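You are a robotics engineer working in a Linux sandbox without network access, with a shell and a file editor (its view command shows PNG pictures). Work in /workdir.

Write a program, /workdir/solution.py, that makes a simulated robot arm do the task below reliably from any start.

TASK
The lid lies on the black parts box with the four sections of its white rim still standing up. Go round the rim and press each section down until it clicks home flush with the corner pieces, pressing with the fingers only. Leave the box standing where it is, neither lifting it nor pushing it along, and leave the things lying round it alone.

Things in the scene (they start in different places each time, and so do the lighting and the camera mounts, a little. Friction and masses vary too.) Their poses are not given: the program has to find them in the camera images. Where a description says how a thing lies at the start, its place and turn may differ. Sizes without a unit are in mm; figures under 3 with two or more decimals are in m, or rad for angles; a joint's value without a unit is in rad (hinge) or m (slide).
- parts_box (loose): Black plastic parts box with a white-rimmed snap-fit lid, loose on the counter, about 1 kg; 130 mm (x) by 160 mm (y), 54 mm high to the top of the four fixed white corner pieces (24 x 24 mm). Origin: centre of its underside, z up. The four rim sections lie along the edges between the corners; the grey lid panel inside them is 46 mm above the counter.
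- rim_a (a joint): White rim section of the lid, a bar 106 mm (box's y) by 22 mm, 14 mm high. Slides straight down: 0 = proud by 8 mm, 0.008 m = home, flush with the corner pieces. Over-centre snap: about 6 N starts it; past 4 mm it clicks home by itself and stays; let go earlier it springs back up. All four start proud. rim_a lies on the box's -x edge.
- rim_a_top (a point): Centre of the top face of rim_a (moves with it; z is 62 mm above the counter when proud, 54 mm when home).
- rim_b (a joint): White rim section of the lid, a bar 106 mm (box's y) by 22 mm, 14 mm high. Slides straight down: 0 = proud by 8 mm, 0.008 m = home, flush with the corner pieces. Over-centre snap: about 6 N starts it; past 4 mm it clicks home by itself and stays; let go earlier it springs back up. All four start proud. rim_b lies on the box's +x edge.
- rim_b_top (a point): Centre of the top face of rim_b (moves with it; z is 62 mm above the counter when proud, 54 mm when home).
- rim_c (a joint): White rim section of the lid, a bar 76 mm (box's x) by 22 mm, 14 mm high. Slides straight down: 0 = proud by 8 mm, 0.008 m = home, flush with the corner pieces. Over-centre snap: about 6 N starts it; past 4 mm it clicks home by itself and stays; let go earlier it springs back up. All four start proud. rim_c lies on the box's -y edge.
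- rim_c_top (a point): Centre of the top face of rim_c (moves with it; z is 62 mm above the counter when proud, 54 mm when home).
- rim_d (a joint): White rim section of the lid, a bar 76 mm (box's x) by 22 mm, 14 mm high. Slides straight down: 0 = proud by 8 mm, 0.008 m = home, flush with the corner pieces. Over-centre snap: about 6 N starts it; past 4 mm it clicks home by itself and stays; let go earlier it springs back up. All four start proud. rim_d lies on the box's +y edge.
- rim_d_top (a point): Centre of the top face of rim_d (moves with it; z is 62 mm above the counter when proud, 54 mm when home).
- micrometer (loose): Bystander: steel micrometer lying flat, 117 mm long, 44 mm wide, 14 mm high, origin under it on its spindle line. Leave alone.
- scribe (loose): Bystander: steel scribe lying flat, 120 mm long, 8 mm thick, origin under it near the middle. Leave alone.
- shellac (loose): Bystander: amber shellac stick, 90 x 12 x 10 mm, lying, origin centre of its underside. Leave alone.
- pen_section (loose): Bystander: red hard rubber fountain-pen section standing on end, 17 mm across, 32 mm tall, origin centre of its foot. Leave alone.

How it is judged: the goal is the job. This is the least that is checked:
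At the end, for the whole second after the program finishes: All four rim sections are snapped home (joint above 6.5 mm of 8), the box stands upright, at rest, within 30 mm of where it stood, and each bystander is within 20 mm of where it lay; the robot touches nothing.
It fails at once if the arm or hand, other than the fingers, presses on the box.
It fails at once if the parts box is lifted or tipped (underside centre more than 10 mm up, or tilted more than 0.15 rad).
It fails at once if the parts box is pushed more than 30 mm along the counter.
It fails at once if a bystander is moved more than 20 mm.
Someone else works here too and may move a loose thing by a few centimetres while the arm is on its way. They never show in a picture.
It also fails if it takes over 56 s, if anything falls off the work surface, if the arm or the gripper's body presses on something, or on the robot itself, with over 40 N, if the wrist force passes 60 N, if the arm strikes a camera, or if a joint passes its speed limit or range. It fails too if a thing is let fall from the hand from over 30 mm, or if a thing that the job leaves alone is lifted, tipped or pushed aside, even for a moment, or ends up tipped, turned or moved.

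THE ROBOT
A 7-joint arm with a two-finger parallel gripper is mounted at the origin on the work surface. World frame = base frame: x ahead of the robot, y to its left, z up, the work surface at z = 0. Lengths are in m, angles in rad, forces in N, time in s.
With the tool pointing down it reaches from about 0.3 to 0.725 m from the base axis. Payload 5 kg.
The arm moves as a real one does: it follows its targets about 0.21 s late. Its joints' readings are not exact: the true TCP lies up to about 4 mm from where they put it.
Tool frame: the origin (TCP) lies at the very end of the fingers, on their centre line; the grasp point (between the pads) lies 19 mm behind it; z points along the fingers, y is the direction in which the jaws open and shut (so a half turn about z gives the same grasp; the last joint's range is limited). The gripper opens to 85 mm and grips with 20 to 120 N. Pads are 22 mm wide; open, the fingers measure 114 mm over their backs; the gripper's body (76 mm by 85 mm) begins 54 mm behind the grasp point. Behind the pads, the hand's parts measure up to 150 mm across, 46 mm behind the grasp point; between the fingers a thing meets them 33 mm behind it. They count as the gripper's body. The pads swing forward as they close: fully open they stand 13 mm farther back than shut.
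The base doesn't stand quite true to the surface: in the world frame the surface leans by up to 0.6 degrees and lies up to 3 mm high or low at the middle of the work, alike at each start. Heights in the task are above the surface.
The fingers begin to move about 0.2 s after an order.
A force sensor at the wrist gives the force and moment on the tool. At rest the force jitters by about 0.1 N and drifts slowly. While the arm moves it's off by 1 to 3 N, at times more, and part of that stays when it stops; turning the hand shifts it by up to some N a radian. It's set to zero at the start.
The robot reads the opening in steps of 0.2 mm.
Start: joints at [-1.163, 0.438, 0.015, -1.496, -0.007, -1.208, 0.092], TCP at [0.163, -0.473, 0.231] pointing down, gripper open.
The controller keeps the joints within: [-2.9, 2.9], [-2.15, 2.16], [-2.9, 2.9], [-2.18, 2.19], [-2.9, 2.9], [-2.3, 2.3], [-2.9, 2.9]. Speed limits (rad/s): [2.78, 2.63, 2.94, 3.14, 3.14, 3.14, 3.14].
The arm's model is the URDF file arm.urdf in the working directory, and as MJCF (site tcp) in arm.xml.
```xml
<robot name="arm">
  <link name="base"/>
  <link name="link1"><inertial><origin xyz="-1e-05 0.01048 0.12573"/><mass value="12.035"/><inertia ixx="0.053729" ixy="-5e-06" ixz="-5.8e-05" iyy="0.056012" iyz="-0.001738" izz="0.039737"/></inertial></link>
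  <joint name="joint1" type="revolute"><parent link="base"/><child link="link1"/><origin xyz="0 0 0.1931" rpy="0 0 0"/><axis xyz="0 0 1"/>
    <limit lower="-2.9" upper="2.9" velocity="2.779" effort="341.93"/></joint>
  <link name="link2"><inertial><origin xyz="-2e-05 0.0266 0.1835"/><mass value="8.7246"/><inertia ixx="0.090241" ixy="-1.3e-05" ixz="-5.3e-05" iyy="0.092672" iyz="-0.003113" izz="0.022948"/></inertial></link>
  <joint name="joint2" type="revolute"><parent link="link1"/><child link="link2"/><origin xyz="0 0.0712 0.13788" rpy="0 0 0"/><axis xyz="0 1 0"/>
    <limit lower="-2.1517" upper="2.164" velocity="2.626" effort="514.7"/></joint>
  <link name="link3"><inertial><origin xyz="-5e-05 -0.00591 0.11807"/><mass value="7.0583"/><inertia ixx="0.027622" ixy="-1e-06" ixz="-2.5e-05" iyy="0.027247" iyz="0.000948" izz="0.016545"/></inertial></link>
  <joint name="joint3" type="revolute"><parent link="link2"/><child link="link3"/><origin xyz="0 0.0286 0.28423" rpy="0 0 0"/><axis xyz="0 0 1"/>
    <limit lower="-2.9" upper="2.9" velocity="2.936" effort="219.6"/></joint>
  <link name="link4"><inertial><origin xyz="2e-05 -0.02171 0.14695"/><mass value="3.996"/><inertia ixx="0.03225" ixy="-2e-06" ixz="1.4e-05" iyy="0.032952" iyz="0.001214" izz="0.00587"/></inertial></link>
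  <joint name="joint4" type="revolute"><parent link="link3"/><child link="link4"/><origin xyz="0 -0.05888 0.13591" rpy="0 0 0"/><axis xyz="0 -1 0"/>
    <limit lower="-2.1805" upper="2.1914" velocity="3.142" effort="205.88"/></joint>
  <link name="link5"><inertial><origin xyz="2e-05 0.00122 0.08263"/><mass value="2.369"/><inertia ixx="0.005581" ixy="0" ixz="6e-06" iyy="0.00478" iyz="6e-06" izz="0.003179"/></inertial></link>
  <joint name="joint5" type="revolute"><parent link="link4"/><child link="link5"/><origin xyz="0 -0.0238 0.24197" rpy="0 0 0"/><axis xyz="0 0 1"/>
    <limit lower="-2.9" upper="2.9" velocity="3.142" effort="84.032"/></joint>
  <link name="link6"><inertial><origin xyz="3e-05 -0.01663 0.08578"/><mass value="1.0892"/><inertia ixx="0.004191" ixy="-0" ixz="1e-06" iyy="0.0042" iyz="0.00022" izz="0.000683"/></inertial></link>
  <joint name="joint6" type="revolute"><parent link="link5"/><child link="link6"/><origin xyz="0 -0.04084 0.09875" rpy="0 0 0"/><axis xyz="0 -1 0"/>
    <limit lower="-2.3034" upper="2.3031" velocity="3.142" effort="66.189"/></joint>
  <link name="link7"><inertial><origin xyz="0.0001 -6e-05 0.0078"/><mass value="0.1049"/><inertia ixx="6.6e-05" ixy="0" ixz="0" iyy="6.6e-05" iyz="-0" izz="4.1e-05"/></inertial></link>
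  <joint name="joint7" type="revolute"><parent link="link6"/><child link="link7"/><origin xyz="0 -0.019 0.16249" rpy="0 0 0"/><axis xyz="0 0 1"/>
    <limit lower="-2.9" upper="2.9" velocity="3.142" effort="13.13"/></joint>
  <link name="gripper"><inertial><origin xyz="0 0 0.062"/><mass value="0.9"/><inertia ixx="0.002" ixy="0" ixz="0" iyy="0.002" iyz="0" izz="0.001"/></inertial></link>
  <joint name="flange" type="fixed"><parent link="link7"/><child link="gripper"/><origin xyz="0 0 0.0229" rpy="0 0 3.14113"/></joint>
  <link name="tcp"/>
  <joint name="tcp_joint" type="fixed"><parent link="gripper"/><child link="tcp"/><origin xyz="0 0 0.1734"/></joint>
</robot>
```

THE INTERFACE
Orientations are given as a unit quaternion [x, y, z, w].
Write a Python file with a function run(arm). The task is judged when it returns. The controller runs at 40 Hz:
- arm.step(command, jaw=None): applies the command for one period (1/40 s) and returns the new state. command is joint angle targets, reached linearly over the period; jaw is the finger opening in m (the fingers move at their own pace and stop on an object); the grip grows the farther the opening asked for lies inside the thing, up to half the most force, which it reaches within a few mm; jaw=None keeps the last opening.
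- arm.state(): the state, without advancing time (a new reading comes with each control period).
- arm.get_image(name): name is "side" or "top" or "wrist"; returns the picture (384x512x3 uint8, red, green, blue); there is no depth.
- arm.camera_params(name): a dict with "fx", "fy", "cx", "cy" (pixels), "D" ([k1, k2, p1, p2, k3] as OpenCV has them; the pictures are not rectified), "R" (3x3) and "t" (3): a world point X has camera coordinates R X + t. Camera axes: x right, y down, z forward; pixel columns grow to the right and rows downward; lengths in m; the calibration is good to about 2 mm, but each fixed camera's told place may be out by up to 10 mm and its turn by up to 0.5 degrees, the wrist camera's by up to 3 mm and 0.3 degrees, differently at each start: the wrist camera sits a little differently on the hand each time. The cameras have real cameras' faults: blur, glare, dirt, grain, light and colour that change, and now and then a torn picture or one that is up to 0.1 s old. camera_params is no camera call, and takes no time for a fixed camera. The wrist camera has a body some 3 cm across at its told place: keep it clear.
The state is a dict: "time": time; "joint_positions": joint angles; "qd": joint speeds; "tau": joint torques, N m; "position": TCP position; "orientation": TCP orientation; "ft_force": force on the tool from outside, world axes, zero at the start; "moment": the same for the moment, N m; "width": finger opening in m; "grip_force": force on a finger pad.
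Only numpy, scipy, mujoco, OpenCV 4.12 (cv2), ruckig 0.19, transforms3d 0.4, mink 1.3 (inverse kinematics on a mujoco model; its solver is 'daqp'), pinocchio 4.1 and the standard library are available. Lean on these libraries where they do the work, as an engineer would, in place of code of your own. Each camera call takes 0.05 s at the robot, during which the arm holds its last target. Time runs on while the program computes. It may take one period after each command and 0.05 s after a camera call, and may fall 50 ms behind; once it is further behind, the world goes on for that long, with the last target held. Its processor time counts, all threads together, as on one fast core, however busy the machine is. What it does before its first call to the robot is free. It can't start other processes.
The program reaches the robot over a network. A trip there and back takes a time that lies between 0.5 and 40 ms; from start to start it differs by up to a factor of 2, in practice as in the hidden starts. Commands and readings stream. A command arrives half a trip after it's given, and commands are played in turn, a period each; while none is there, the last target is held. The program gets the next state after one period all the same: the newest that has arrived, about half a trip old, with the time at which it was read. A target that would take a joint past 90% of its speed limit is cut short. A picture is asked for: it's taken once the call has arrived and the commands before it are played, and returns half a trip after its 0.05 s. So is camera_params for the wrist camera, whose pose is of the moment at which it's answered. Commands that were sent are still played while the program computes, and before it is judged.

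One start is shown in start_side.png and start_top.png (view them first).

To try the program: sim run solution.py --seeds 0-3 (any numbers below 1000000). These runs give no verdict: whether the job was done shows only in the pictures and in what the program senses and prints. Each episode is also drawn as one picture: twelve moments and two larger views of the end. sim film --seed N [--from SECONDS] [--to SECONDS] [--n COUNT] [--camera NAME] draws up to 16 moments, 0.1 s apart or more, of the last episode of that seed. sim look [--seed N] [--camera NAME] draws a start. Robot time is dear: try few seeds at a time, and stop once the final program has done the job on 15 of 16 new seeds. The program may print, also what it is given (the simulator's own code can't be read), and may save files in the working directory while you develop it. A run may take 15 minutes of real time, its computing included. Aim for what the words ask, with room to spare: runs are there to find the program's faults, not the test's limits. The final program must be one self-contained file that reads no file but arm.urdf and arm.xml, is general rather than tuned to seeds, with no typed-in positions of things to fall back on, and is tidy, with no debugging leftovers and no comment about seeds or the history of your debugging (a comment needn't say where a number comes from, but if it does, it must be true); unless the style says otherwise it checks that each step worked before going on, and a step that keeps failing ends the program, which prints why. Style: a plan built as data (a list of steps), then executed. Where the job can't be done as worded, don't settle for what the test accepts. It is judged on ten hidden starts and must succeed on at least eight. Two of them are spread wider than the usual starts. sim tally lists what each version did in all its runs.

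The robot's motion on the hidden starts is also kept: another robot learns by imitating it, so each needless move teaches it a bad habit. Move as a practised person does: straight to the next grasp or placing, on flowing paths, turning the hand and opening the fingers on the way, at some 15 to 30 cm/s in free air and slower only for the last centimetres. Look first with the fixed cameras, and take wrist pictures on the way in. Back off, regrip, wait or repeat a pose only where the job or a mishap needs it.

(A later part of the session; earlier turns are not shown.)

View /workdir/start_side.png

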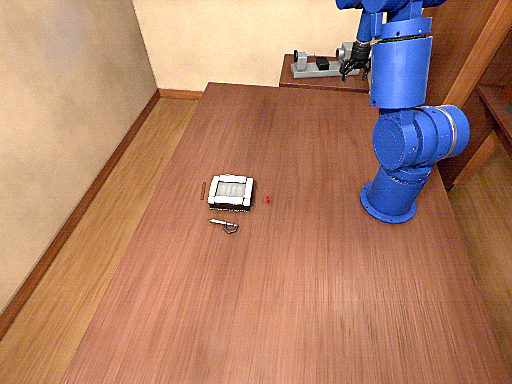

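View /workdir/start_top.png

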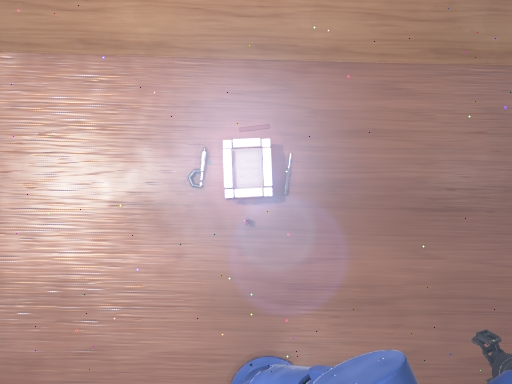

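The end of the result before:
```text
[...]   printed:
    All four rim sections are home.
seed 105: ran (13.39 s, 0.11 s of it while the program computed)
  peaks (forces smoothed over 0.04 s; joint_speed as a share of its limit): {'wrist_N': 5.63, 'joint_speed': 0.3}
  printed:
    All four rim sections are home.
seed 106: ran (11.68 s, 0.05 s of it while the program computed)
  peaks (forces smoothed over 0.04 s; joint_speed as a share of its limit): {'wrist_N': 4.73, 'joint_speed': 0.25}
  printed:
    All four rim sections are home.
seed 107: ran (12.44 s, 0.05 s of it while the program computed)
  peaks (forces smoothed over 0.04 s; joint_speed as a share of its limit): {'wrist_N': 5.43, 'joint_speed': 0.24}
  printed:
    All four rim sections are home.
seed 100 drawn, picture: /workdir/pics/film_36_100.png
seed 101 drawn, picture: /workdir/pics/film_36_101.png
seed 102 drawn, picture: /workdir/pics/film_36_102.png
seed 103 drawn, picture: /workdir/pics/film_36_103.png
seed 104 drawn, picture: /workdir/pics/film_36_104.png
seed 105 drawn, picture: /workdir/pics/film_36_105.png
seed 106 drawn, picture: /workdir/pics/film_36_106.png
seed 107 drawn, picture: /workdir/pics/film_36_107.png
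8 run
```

```bash
cd /workdir; sim run solution.py --seeds 108-115 | grep -v drawn; cat > ends.py <<'E'
import cv2,glob,numpy as np
ims=[cv2.imread(glob.glob(f'pics/film_*_{s}.png')[0]) for s in range(100,116)]
c=[cv2.resize(i[735:1035,130:530],None,fx=1.25,fy=1.25,interpolation=cv2.INTER_CUBIC) for i in ims]
cv2.imwrite('ends.png',np.vstack([np.hstack(c[i:i+4]) for i in range(0,16,4)]))
r=[np.hstack([i[70:170,80:200],i[520:620,980:1100]]) for i in ims]
cv2.imwrite('se.png',cv2.resize(np.vstack([np.hstack(r[i:i+4]) for i in range(0,16,4)]),None,fx=2,fy=2,interpolation=cv2.INTER_CUBIC))
E
python3 ends.py; sim tally
```

View /workdir/ends.png

View /workdir/se.png

```text
seed 108: ran (13.44 s, 0.06 s of it while the program computed)
  peaks (forces smoothed over 0.04 s; joint_speed as a share of its limit): {'wrist_N': 5.36, 'joint_speed': 0.28}
  printed:
    All four rim sections are home.
seed 109: ran (13.72 s, 0.05 s of it while the program computed)
  peaks (forces smoothed over 0.04 s; joint_speed as a share of its limit): {'wrist_N': 5.1, 'joint_speed': 0.32}
  printed:
    All four rim sections are home.
seed 110: ran (13.07 s, 0.05 s of it while the program computed)
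  peaks (forces smoothed over 0.04 s; joint_speed as a share of its limit): {'wrist_N': 5.33, 'joint_speed': 0.26}
  printed:
    All four rim sections are home.
seed 111: ran (12.25 s, 0.05 s of it while the program computed)
  peaks (forces smoothed over 0.04 s; joint_speed as a share of its limit): {'wrist_N': 5.12, 'joint_speed': 0.27}
  printed:
    All four rim sections are home.
seed 112: ran (13.28 s)
  peaks (forces smoothed over 0.04 s; joint_speed as a share of its limit): {'wrist_N': 4.89, 'joint_speed': 0.31}
  printed:
    All four rim sections are home.
seed 113: ran (12.25 s)
  peaks (forces smoothed over 0.04 s; joint_speed as a share of its limit): {'wrist_N': 5.32, 'joint_speed': 0.25}
  printed:
    All four rim sections are home.
seed 114: ran (12.31 s, 0.05 s of it while the program computed)
  peaks (forces smoothed over 0.04 s; joint_speed as a share of its limit): {'wrist_N': 5.63, 'joint_speed': 0.21}
  printed:
    All four rim sections are home.
seed 115: ran (12.87 s, 0.05 s of it while the program computed)
  peaks (forces smoothed over 0.04 s; joint_speed as a share of its limit): {'wrist_N': 5.21, 'joint_speed': 0.3}
  printed:
    All four rim sections are home.
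8 run
version 1, probe.py: 12 runs, on seeds 0-11; peak wrist force 0 N, highest fall 0 mm, largest shift of a thing to be left alone 0 mm
version 2, explore.py: 1 runs, on seeds 0; peak wrist force 56 N, highest fall 0 mm, largest shift of a thing to be left alone 1 mm
version 3, dev.py: 12 runs, on seeds 0-11; peak wrist force 6 N, highest fall 0 mm, largest shift of a thing to be left alone 2 mm
version 4, dev_moved.py: 1 runs, on seeds 12; peak wrist force 6 N, highest fall 0 mm, largest shift of a thing to be left alone 0 mm
version 5, dev_again.py: 1 runs, on seeds 13; peak wrist force 17 N, highest fall 0 mm, largest shift of a thing to be left alone 0 mm
version 6, dev_blind.py: 1 runs, on seeds 14; peak wrist force 6 N, highest fall 0 mm, largest shift of a thing to be left alone 0 mm
version 7, solution.py as it stands: 16 runs, on seeds 100-115; peak wrist force 6 N, highest fall 0 mm, largest shift of a thing to be left alone 2 mm
```

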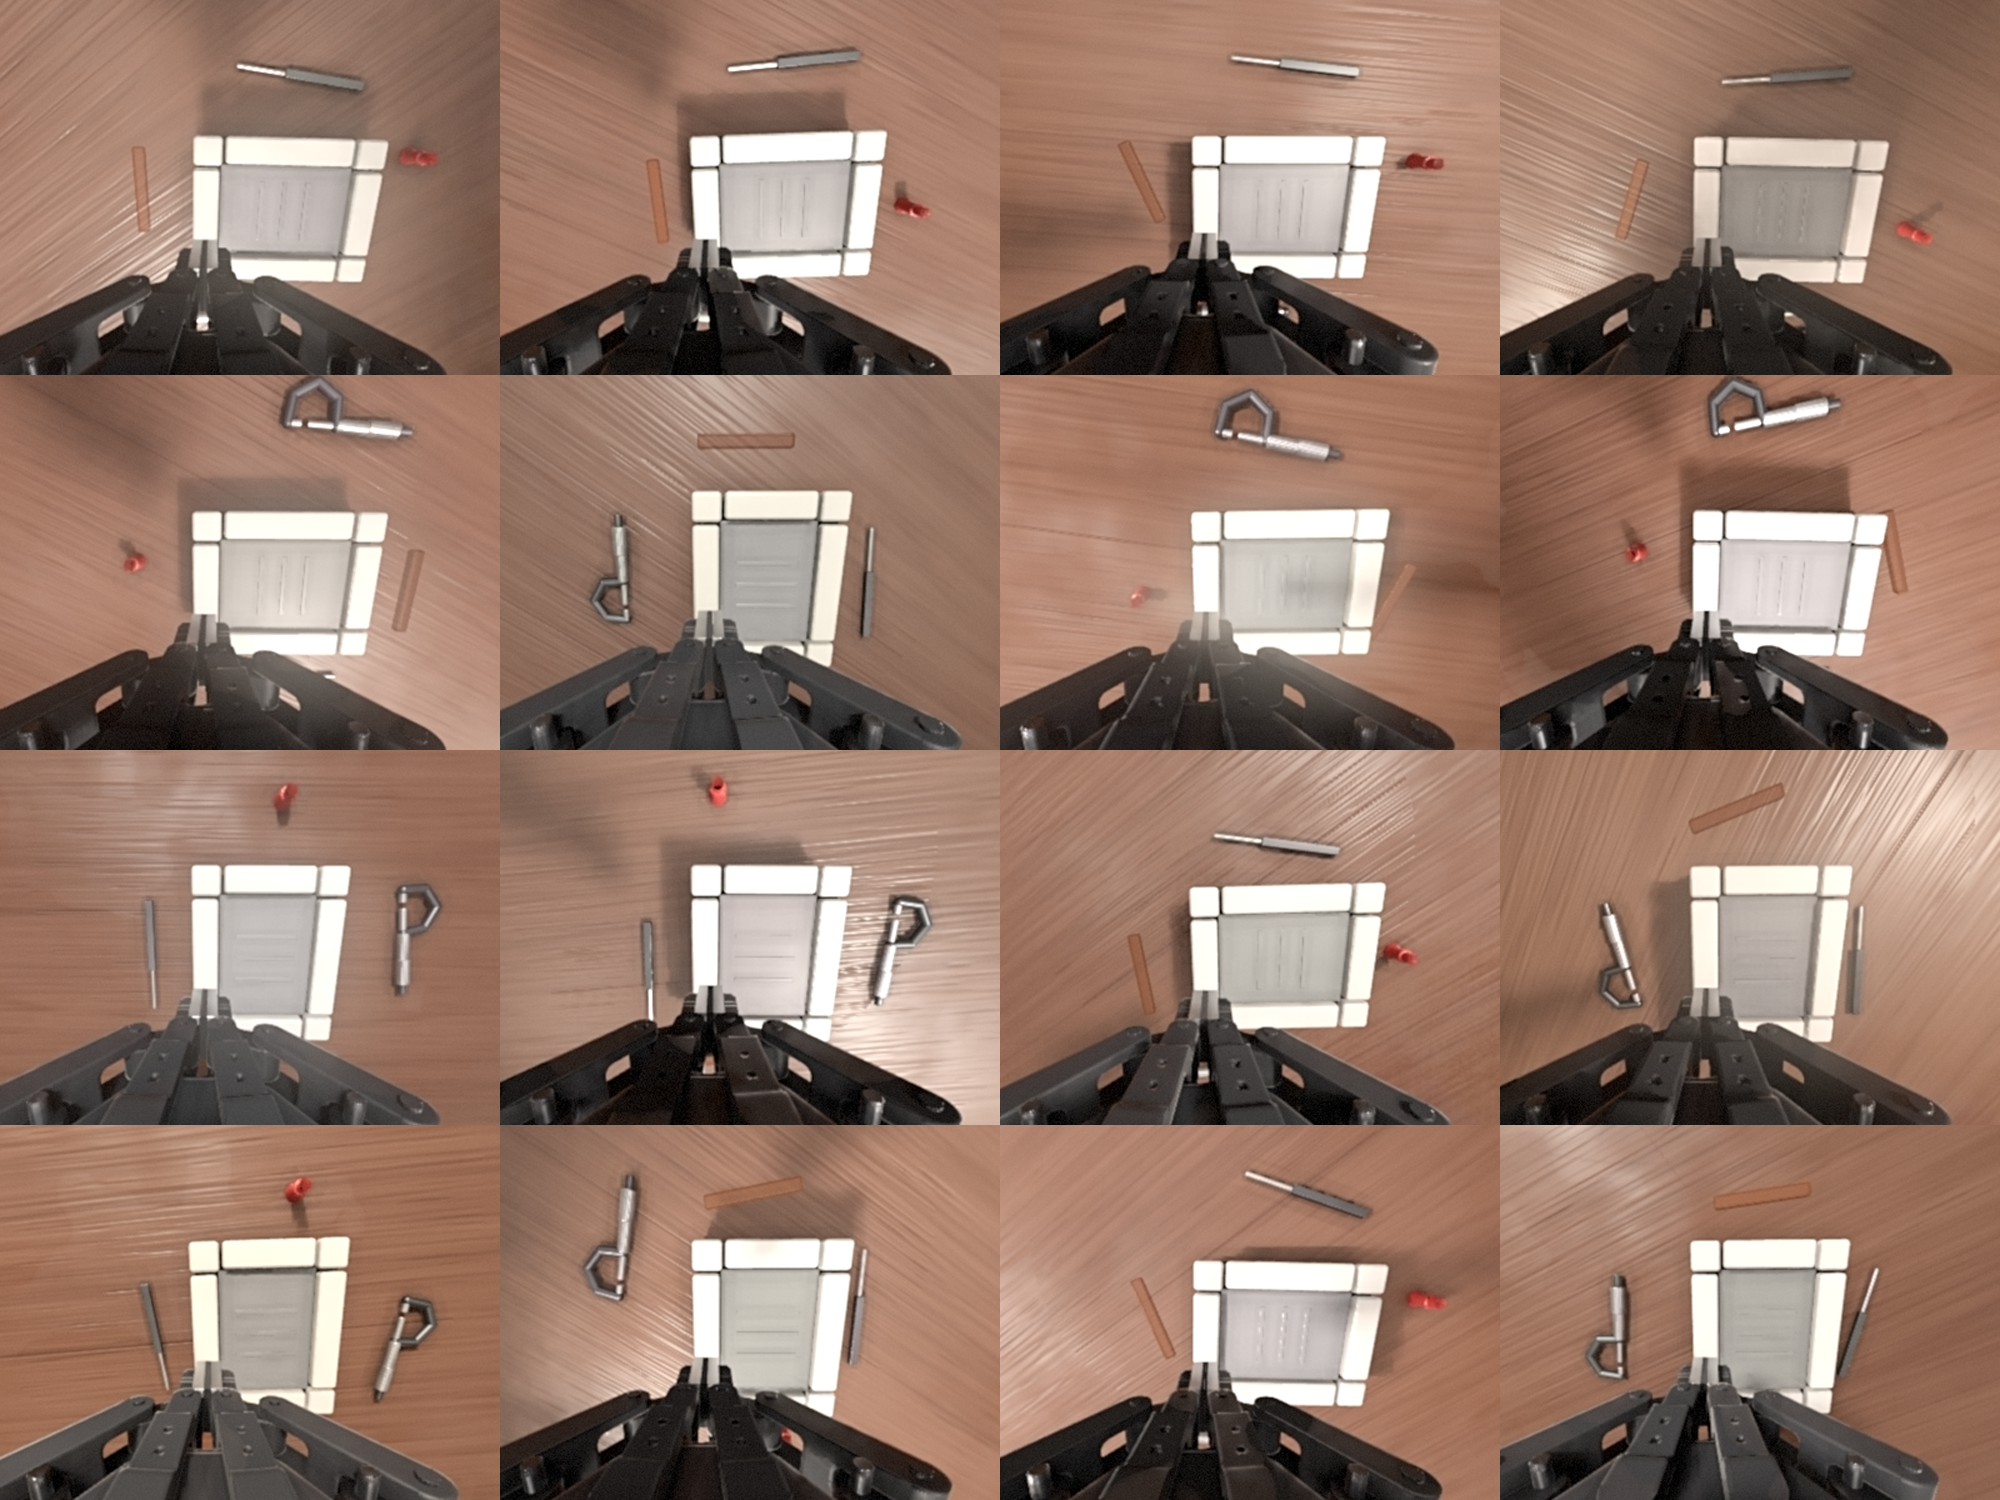

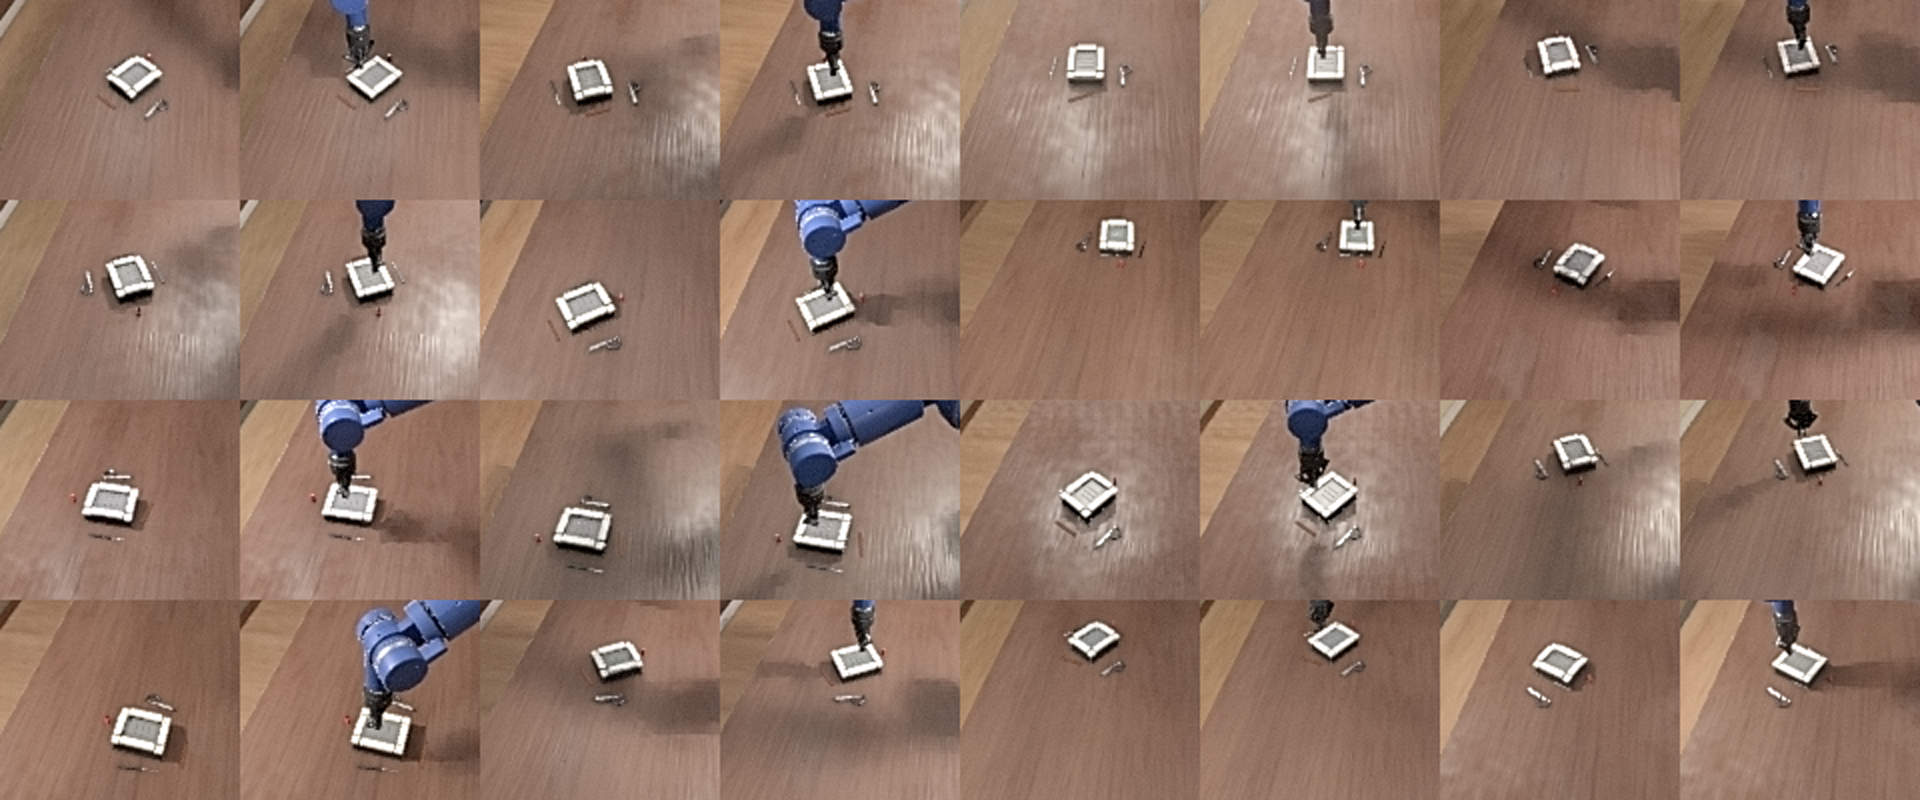

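```bash
cd /workdir; mkdir -p scratch; for f in *.py *.png; do case $f in solution.py|start_*) ;; *) mv $f scratch/;; esac; done; mv data scratch/; rm -rf __pycache__; sed -n '1,70p;165,215p;325,520p' solution.py; ls
```

```text
"""Press the four rim sections of the parts box's lid home with the shut fingertips.

The fixed cameras find the box, the wrist camera corrects its pose on the way in, and the
force sensor confirms each click: the load rises at the touch and vanishes at the snap.
"""
from collections import deque, namedtuple

import cv2
import mink
import mujoco
import numpy as np
import ruckig
from scipy.optimize import least_squares
from scipy.spatial.transform import Rotation

cv2.setNumThreads(1)
MODEL = mujoco.MjModel.from_xml_path("arm.xml")

# The box. Its sides are numbered anticlockwise from its +x edge.
SIDES = range(4)
NORMALS = np.array([[1.0, 0.0], [0.0, 1.0], [-1.0, 0.0], [0.0, -1.0]])
HALF = (0.065, 0.080)
CORNER = 0.024
RIM_LENGTH = (0.106, 0.076)
RIM_WIDTH = 0.022
PROUD_Z = 0.062
HOME_Z = 0.054

# Motion.
DT = 1 / 40
ARM_LAG = 0.21
TRAVEL_SPEED = 0.28
HOP_SPEED = 0.20
LIFT_SPEED = 0.13
PRESS_SPEED = 0.016
PROBE_SPEED = 0.007
LOOK_Z = 0.16                 # from here the wrist camera has the whole lid in view
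HOP_CLEARANCE = 0.014
LEAST_REACH = 0.33            # paths bow round the base, to keep the elbow within its range
UPRIGHT_REACH = 0.71          # farther out the hand leans outward
LEAN_PER_METRE = 3.0
ARRIVAL_TOLERANCE = 0.015

# Pressing.
HEIGHT_DOUBT = 0.010          # doubt about the rim's height before any touch
FELT_HEIGHT_DOUBT = 0.0045    # the same after a neighbouring section has been touched
PRESS_DEPTH = 0.006           # past the snap, short of the very stiff home stop
CLICK_DEPTH = 0.0046          # a section that no longer pushes back here has snapped
TOUCH_FORCE = 2.3
FIRM_FORCE = 11.0
AIM_ACROSS = 0.007
AIM_ALONG = 0.018
RETRIES = 3

# Vision.
WORK_CENTRE = np.array([0.51, 0.0])   # middle of the arm's reach
WORK_RADIUS = 0.42
MIN_OUTLINE_SCORE = 0.42
EDGE_TOLERANCE = 0.002
MIN_SUPPORT = 0.6
REAL_SHIFT = 0.012            # a smaller change between two sightings is only noise
CAMERA_CALL = 0.05

Step = namedtuple("Step", "action side")
View = namedtuple("View", "white camera tip")
BOX_MOVED = "the box has moved"


class TaskFailed(Exception):
    """A step that could not be done."""
        gx, gy = gx * gain, gy * gain
        scores = (2 * rise_into(gx, gy, hx, hy) - rise_into(gx, gy, hx - width, hy - width)) / 3
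        _, score, _, cell_xy = cv2.minMaxLoc(scores)
        if score > best_score:
            xy = centre + turn @ (np.array(cell_xy) + margin - n) * cell
            best_pose, best_score = np.r_[xy, yaw, counter], score
    return best_pose, best_score


def white_edges(home):
    """Points on the white parts' top edges (box frame) and the directions out of the white."""
    points, directions = [], []
    for side, normal in zip(SIDES, NORMALS):
        tangent = NORMALS[(side + 1) % 4]
        top = HOME_Z if side in home else PROUD_Z
        reach = RIM_LENGTH[side % 2] / 2 - 0.006
        bar = np.arange(-reach, reach + 1e-6, 0.0065)
        corners = np.outer([-1, 1], rim_offset(side + 1) + np.array([-0.006, 0, 0.006])).ravel()
        for sign, offset, height, places in (
                (1, rim_offset(side) + RIM_WIDTH / 2, top, bar),
                (1, HALF[side % 2], HOME_Z, corners),
                (-1, rim_offset(side) - RIM_WIDTH / 2, top, bar[::2])):
            points += [np.r_[normal * offset + tangent * place, height] for place in places]
            directions += [sign * normal] * len(places)
    return np.array(points), np.array(directions)


def fit_edges(view, box, home):
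    """Fit a box pose to the rim's edges: (pose, share of the visible edge points that agree)."""
    eye = -view.camera["R"].T @ view.camera["t"]
    stiffness = np.array([0.05, 0.05, 0.005, 0.3]) / EDGE_TOLERANCE    # pull to the given pose
    local, outward = white_edges(home)
    start = box
    for span in (0.009, 0.005):
        turn = rot2(box[2])
        steps = np.arange(-span, span + 1e-6, 0.0005)
        lines = (local[:, None, :2] + outward[:, None] * steps[:, None]) @ turn.T + box[:2]
        lines = np.dstack([lines, np.outer(local[:, 2] + box[3], np.ones(len(steps)))])
        values, seen = sample(view, lines)
        fall = -np.gradient(cv2.GaussianBlur(values, (9, 1), 1.5), axis=1)
        fall[~seen] = 0
        peak = fall.argmax(axis=1)
        visible = seen[:, np.abs(steps) < 0.003].all(axis=1)
        use = visible & (fall.max(axis=1) > 0.6)
        if use.sum() < 12:
            return start, 0.0
        rays = lines[use, peak[use]] - eye

        def misses(pose):
            hits = eye[:2] + rays[:, :2] * ((local[use, 2] + pose[3] - eye[2]) / rays[:, 2])[:, None]
            gaps = (hits - pose[:2]) @ rot2(pose[2]) - local[use, :2]
                                 "daqp", 1e-6, limits=self.limits)
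            self.configuration.integrate_inplace(step, 1.0)
        self.state = self.arm.step(self.configuration.q, jaw=0.0)

    def run_until(self, done):
        while not done():
            self.tick()

    def wrist_view(self):
        """A wrist picture, with the camera's pose at the moment it was taken."""
        before = self.state
        image = self.arm.get_image("wrist")
        after = self.state = self.arm.state()
        late = min(1.0, CAMERA_CALL / max(after["time"] - before["time"], 1e-3))
        position = after["position"] + late * (before["position"] - after["position"])
        turn = Rotation.from_quat([before["orientation"], after["orientation"]]).mean(
            [late, 1 - late]).as_matrix()
        rotation = self.mount_turn @ turn.T
        camera = dict(self.wrist, R=rotation, t=self.mount_shift - rotation @ position)
        return make_view(image, camera, project(camera, position + turn @ [0.011, 0, 0]))

    def fixed_view(self, name):
        return make_view(self.arm.get_image(name), self.arm.camera_params(name))


# ---------------------------------------------------------------- the job

class Job:
    def __init__(self, arm):
        self.hand = Hand(arm)
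        self.box = None
        self.sightings = {}       # fixed camera -> the box's pose as that camera first saw it
        self.seen_close = False   # whether the wrist camera vouches for the pose
        self.home = set()
        self.rim_z = PROUD_Z      # height at which the fingers expect a proud section
        self.rim_felt = False

    @property
    def doubt(self):
        return FELT_HEIGHT_DOUBT if self.rim_felt else HEIGHT_DOUBT

    def find_box(self):
        """Find the box anywhere within reach, with the fixed cameras."""
        for _ in range(1 + RETRIES):
            found = []
            for name in ("top", "side"):
                view = self.hand.fixed_view(name)
                box, score = search_outline(view, WORK_CENTRE, WORK_RADIUS,
                                            np.radians(np.arange(0, 180, 5)))
                if score > MIN_OUTLINE_SCORE:
                    found.append((score, name, search_near(view, box)[0]))
            if found:
                best = max(found)[2]
                self.sightings = {name: same_turn(box, best) for _, name, box in found
                                  if np.linalg.norm(box[:2] - best[:2]) < 0.04
                                  and abs(wrap(box[2] - best[2], np.pi)) < 0.3}
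                self.box = np.mean(list(self.sightings.values()), axis=0)
                return
        raise TaskFailed("the fixed cameras do not show the box")

    def track_box(self):
        """Update the box's pose from the wrist camera or, if that is blinded, the fixed ones."""
        for _ in range(2):
            view = self.hand.wrist_view()
            fits = [fit_edges(view, start, self.home)
                    for start in (self.box, search_near(view, self.box)[0])]
            box, support = fits[1] if fits[1][1] > fits[0][1] + 0.1 else fits[0]
            if support > MIN_SUPPORT:
                # After the first section the hand hides much of the lid: follow real moves only.
                settled = self.home and self.seen_close
                if not settled or np.linalg.norm(box[:2] - self.box[:2]) > REAL_SHIFT:
                    self.box = box
                self.seen_close = True
                return
        if not self.seen_close:
            self.track_box_from_afar()

    def track_box_from_afar(self):
        """Follow a move of the box by how its picture has shifted in a fixed camera."""
        for name, before in sorted(self.sightings.items()):
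            now, score = search_near(self.hand.fixed_view(name), before)
            if score > MIN_OUTLINE_SCORE:
                if np.linalg.norm(now[:2] - before[:2]) > REAL_SHIFT:
                    self.box = np.mean(list(self.sightings.values()), axis=0) + now - before
                return

    def on_target(self, side):
        """Whether the fingers' goal is still over the middle of the section."""
        gap = self.hand.level.position[:2] - rim_centre(self.box, side)
        across = abs(gap @ rim_normal(self.box, side))
        return across < AIM_ACROSS and np.linalg.norm(gap) < AIM_ALONG

    def sink_onto_rim(self, speed, end_speed):
        """Head down to just above the rim, arriving no sooner than the level motion."""
        hand = self.hand
        z = self.rim_z + self.doubt
        speed = min(speed, abs(hand.z - z) / max(hand.level.time_left, DT))
        hand.head_to_height(z, max(speed, end_speed), -end_speed)

    def approach(self, side):
        """Sweep in to a section, turning so that the wrist camera looks across the lid."""
        hand = self.hand
        inward = -rim_normal(self.box, side)
        hand.head_for(rim_centre(self.box, side), TRAVEL_SPEED, 0.55, np.arctan2(*inward[::-1]))
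        glide = abs(hand.z - LOOK_Z) / max(hand.level.time_left - 0.3, 0.5)
        hand.head_to_height(LOOK_Z, glide, -glide)
        hand.run_until(lambda: hand.level.time_left < 0.35)
        self.descend(side, PRESS_SPEED)

    def descend(self, side, end_speed):
        """Come down from the looking height, correcting the aim on the way."""
        hand = self.hand
        self.sink_onto_rim(LIFT_SPEED, end_speed)
        hand.run_until(lambda: hand.level.time_left <= 0 and hand.z < LOOK_Z - 0.035)
        self.track_box()
        hand.head_for(rim_centre(self.box, side), HOP_SPEED, 0.8)
        self.sink_onto_rim(LIFT_SPEED, end_speed)
        hand.run_until(lambda: hand.height.time_left <= 0)

    def hop(self, side):
        """Arc over to the next section."""
        hand = self.hand
        hand.head_to_height(self.rim_z + HOP_CLEARANCE, LIFT_SPEED)
        hand.run_until(lambda: hand.z > self.rim_z - 0.002)
        hand.head_for(rim_centre(self.box, side), HOP_SPEED, 0.9)
        hand.run_until(lambda: hand.level.time_left < 0.2 and hand.height.time_left <= 0)
        self.sink_onto_rim(LIFT_SPEED, PRESS_SPEED)
        hand.run_until(lambda: hand.height.time_left <= 0)

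    def push(self, side, probing=False):
        """One guarded push on a section. Returns None if it is home, or else what went wrong.

        A probing push is slow and goes deep enough to feel a section that is home already.
        """
        hand = self.hand
        home_z = HOME_Z + (self.rim_z - PROUD_Z if self.rim_felt else self.box[3])
        flush = (PROUD_Z - HOME_Z) / 2
        speed = PROBE_SPEED if probing else PRESS_SPEED
        floor = home_z - flush if probing else self.rim_z - self.doubt
        hand.head_to_height(floor, speed)
        forces = deque(maxlen=7)
        for _ in range(5):
            hand.tick()
            forces.append(hand.state["ft_force"][2])
        self.track_box()
        if not self.on_target(side):
            return BOX_MOVED
        if np.linalg.norm(hand.state["position"][:2] - hand.level.position[:2]) > ARRIVAL_TOLERANCE:
            return "the hand did not get there"

        touch, rest = None, 0.0
        while rest < ARM_LAG + 0.3:
            hand.tick()
            z, force = hand.state["position"][2], hand.state["ft_force"][2]
            load = force - np.median(forces)
            rest = rest + DT if hand.height.time_left <= 0 else 0.0
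            if load > FIRM_FORCE:
                hand.jump_back(z + 0.006)
                if probing and self.seen_close and abs(z - home_z) < flush:
                    return None
                return "the fingers met something firm"
            if touch is None:
                if load > TOUCH_FORCE:
                    touch = z
                    hand.head_to_height(touch - PRESS_DEPTH, speed)
                else:
                    forces.append(force)
            elif touch - z < 0.001 and load < TOUCH_FORCE / 2:    # only a jolt of the sensor
                touch = None
                hand.head_to_height(floor, speed)
            elif touch - z > CLICK_DEPTH and load < TOUCH_FORCE:
                self.rim_z, self.rim_felt = touch, True
                return None
        return "the fingers felt no section" if touch is None else "the section did not click"

    def press(self, side):
        """Press a section home, following the box if it moves and looking again after a miss."""
        trouble = self.push(side)
        for _ in range(RETRIES):
            if trouble is None:
                break
            print(f"Section {side}: {trouble}; trying again.")
            if trouble == BOX_MOVED:
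                self.hop(side)
                trouble = self.push(side)
            else:
                self.seen_close = False
                self.rise()
                self.descend(side, PROBE_SPEED)
                trouble = self.push(side, probing=True)
        if trouble is not None:
            raise TaskFailed(f"section {side} is not home: {trouble}")
        self.home.add(side)

    def rise(self):
        hand = self.hand
arm.urdf
arm.xml
pics
scratch
solution.py
start_side.png
start_top.png
```

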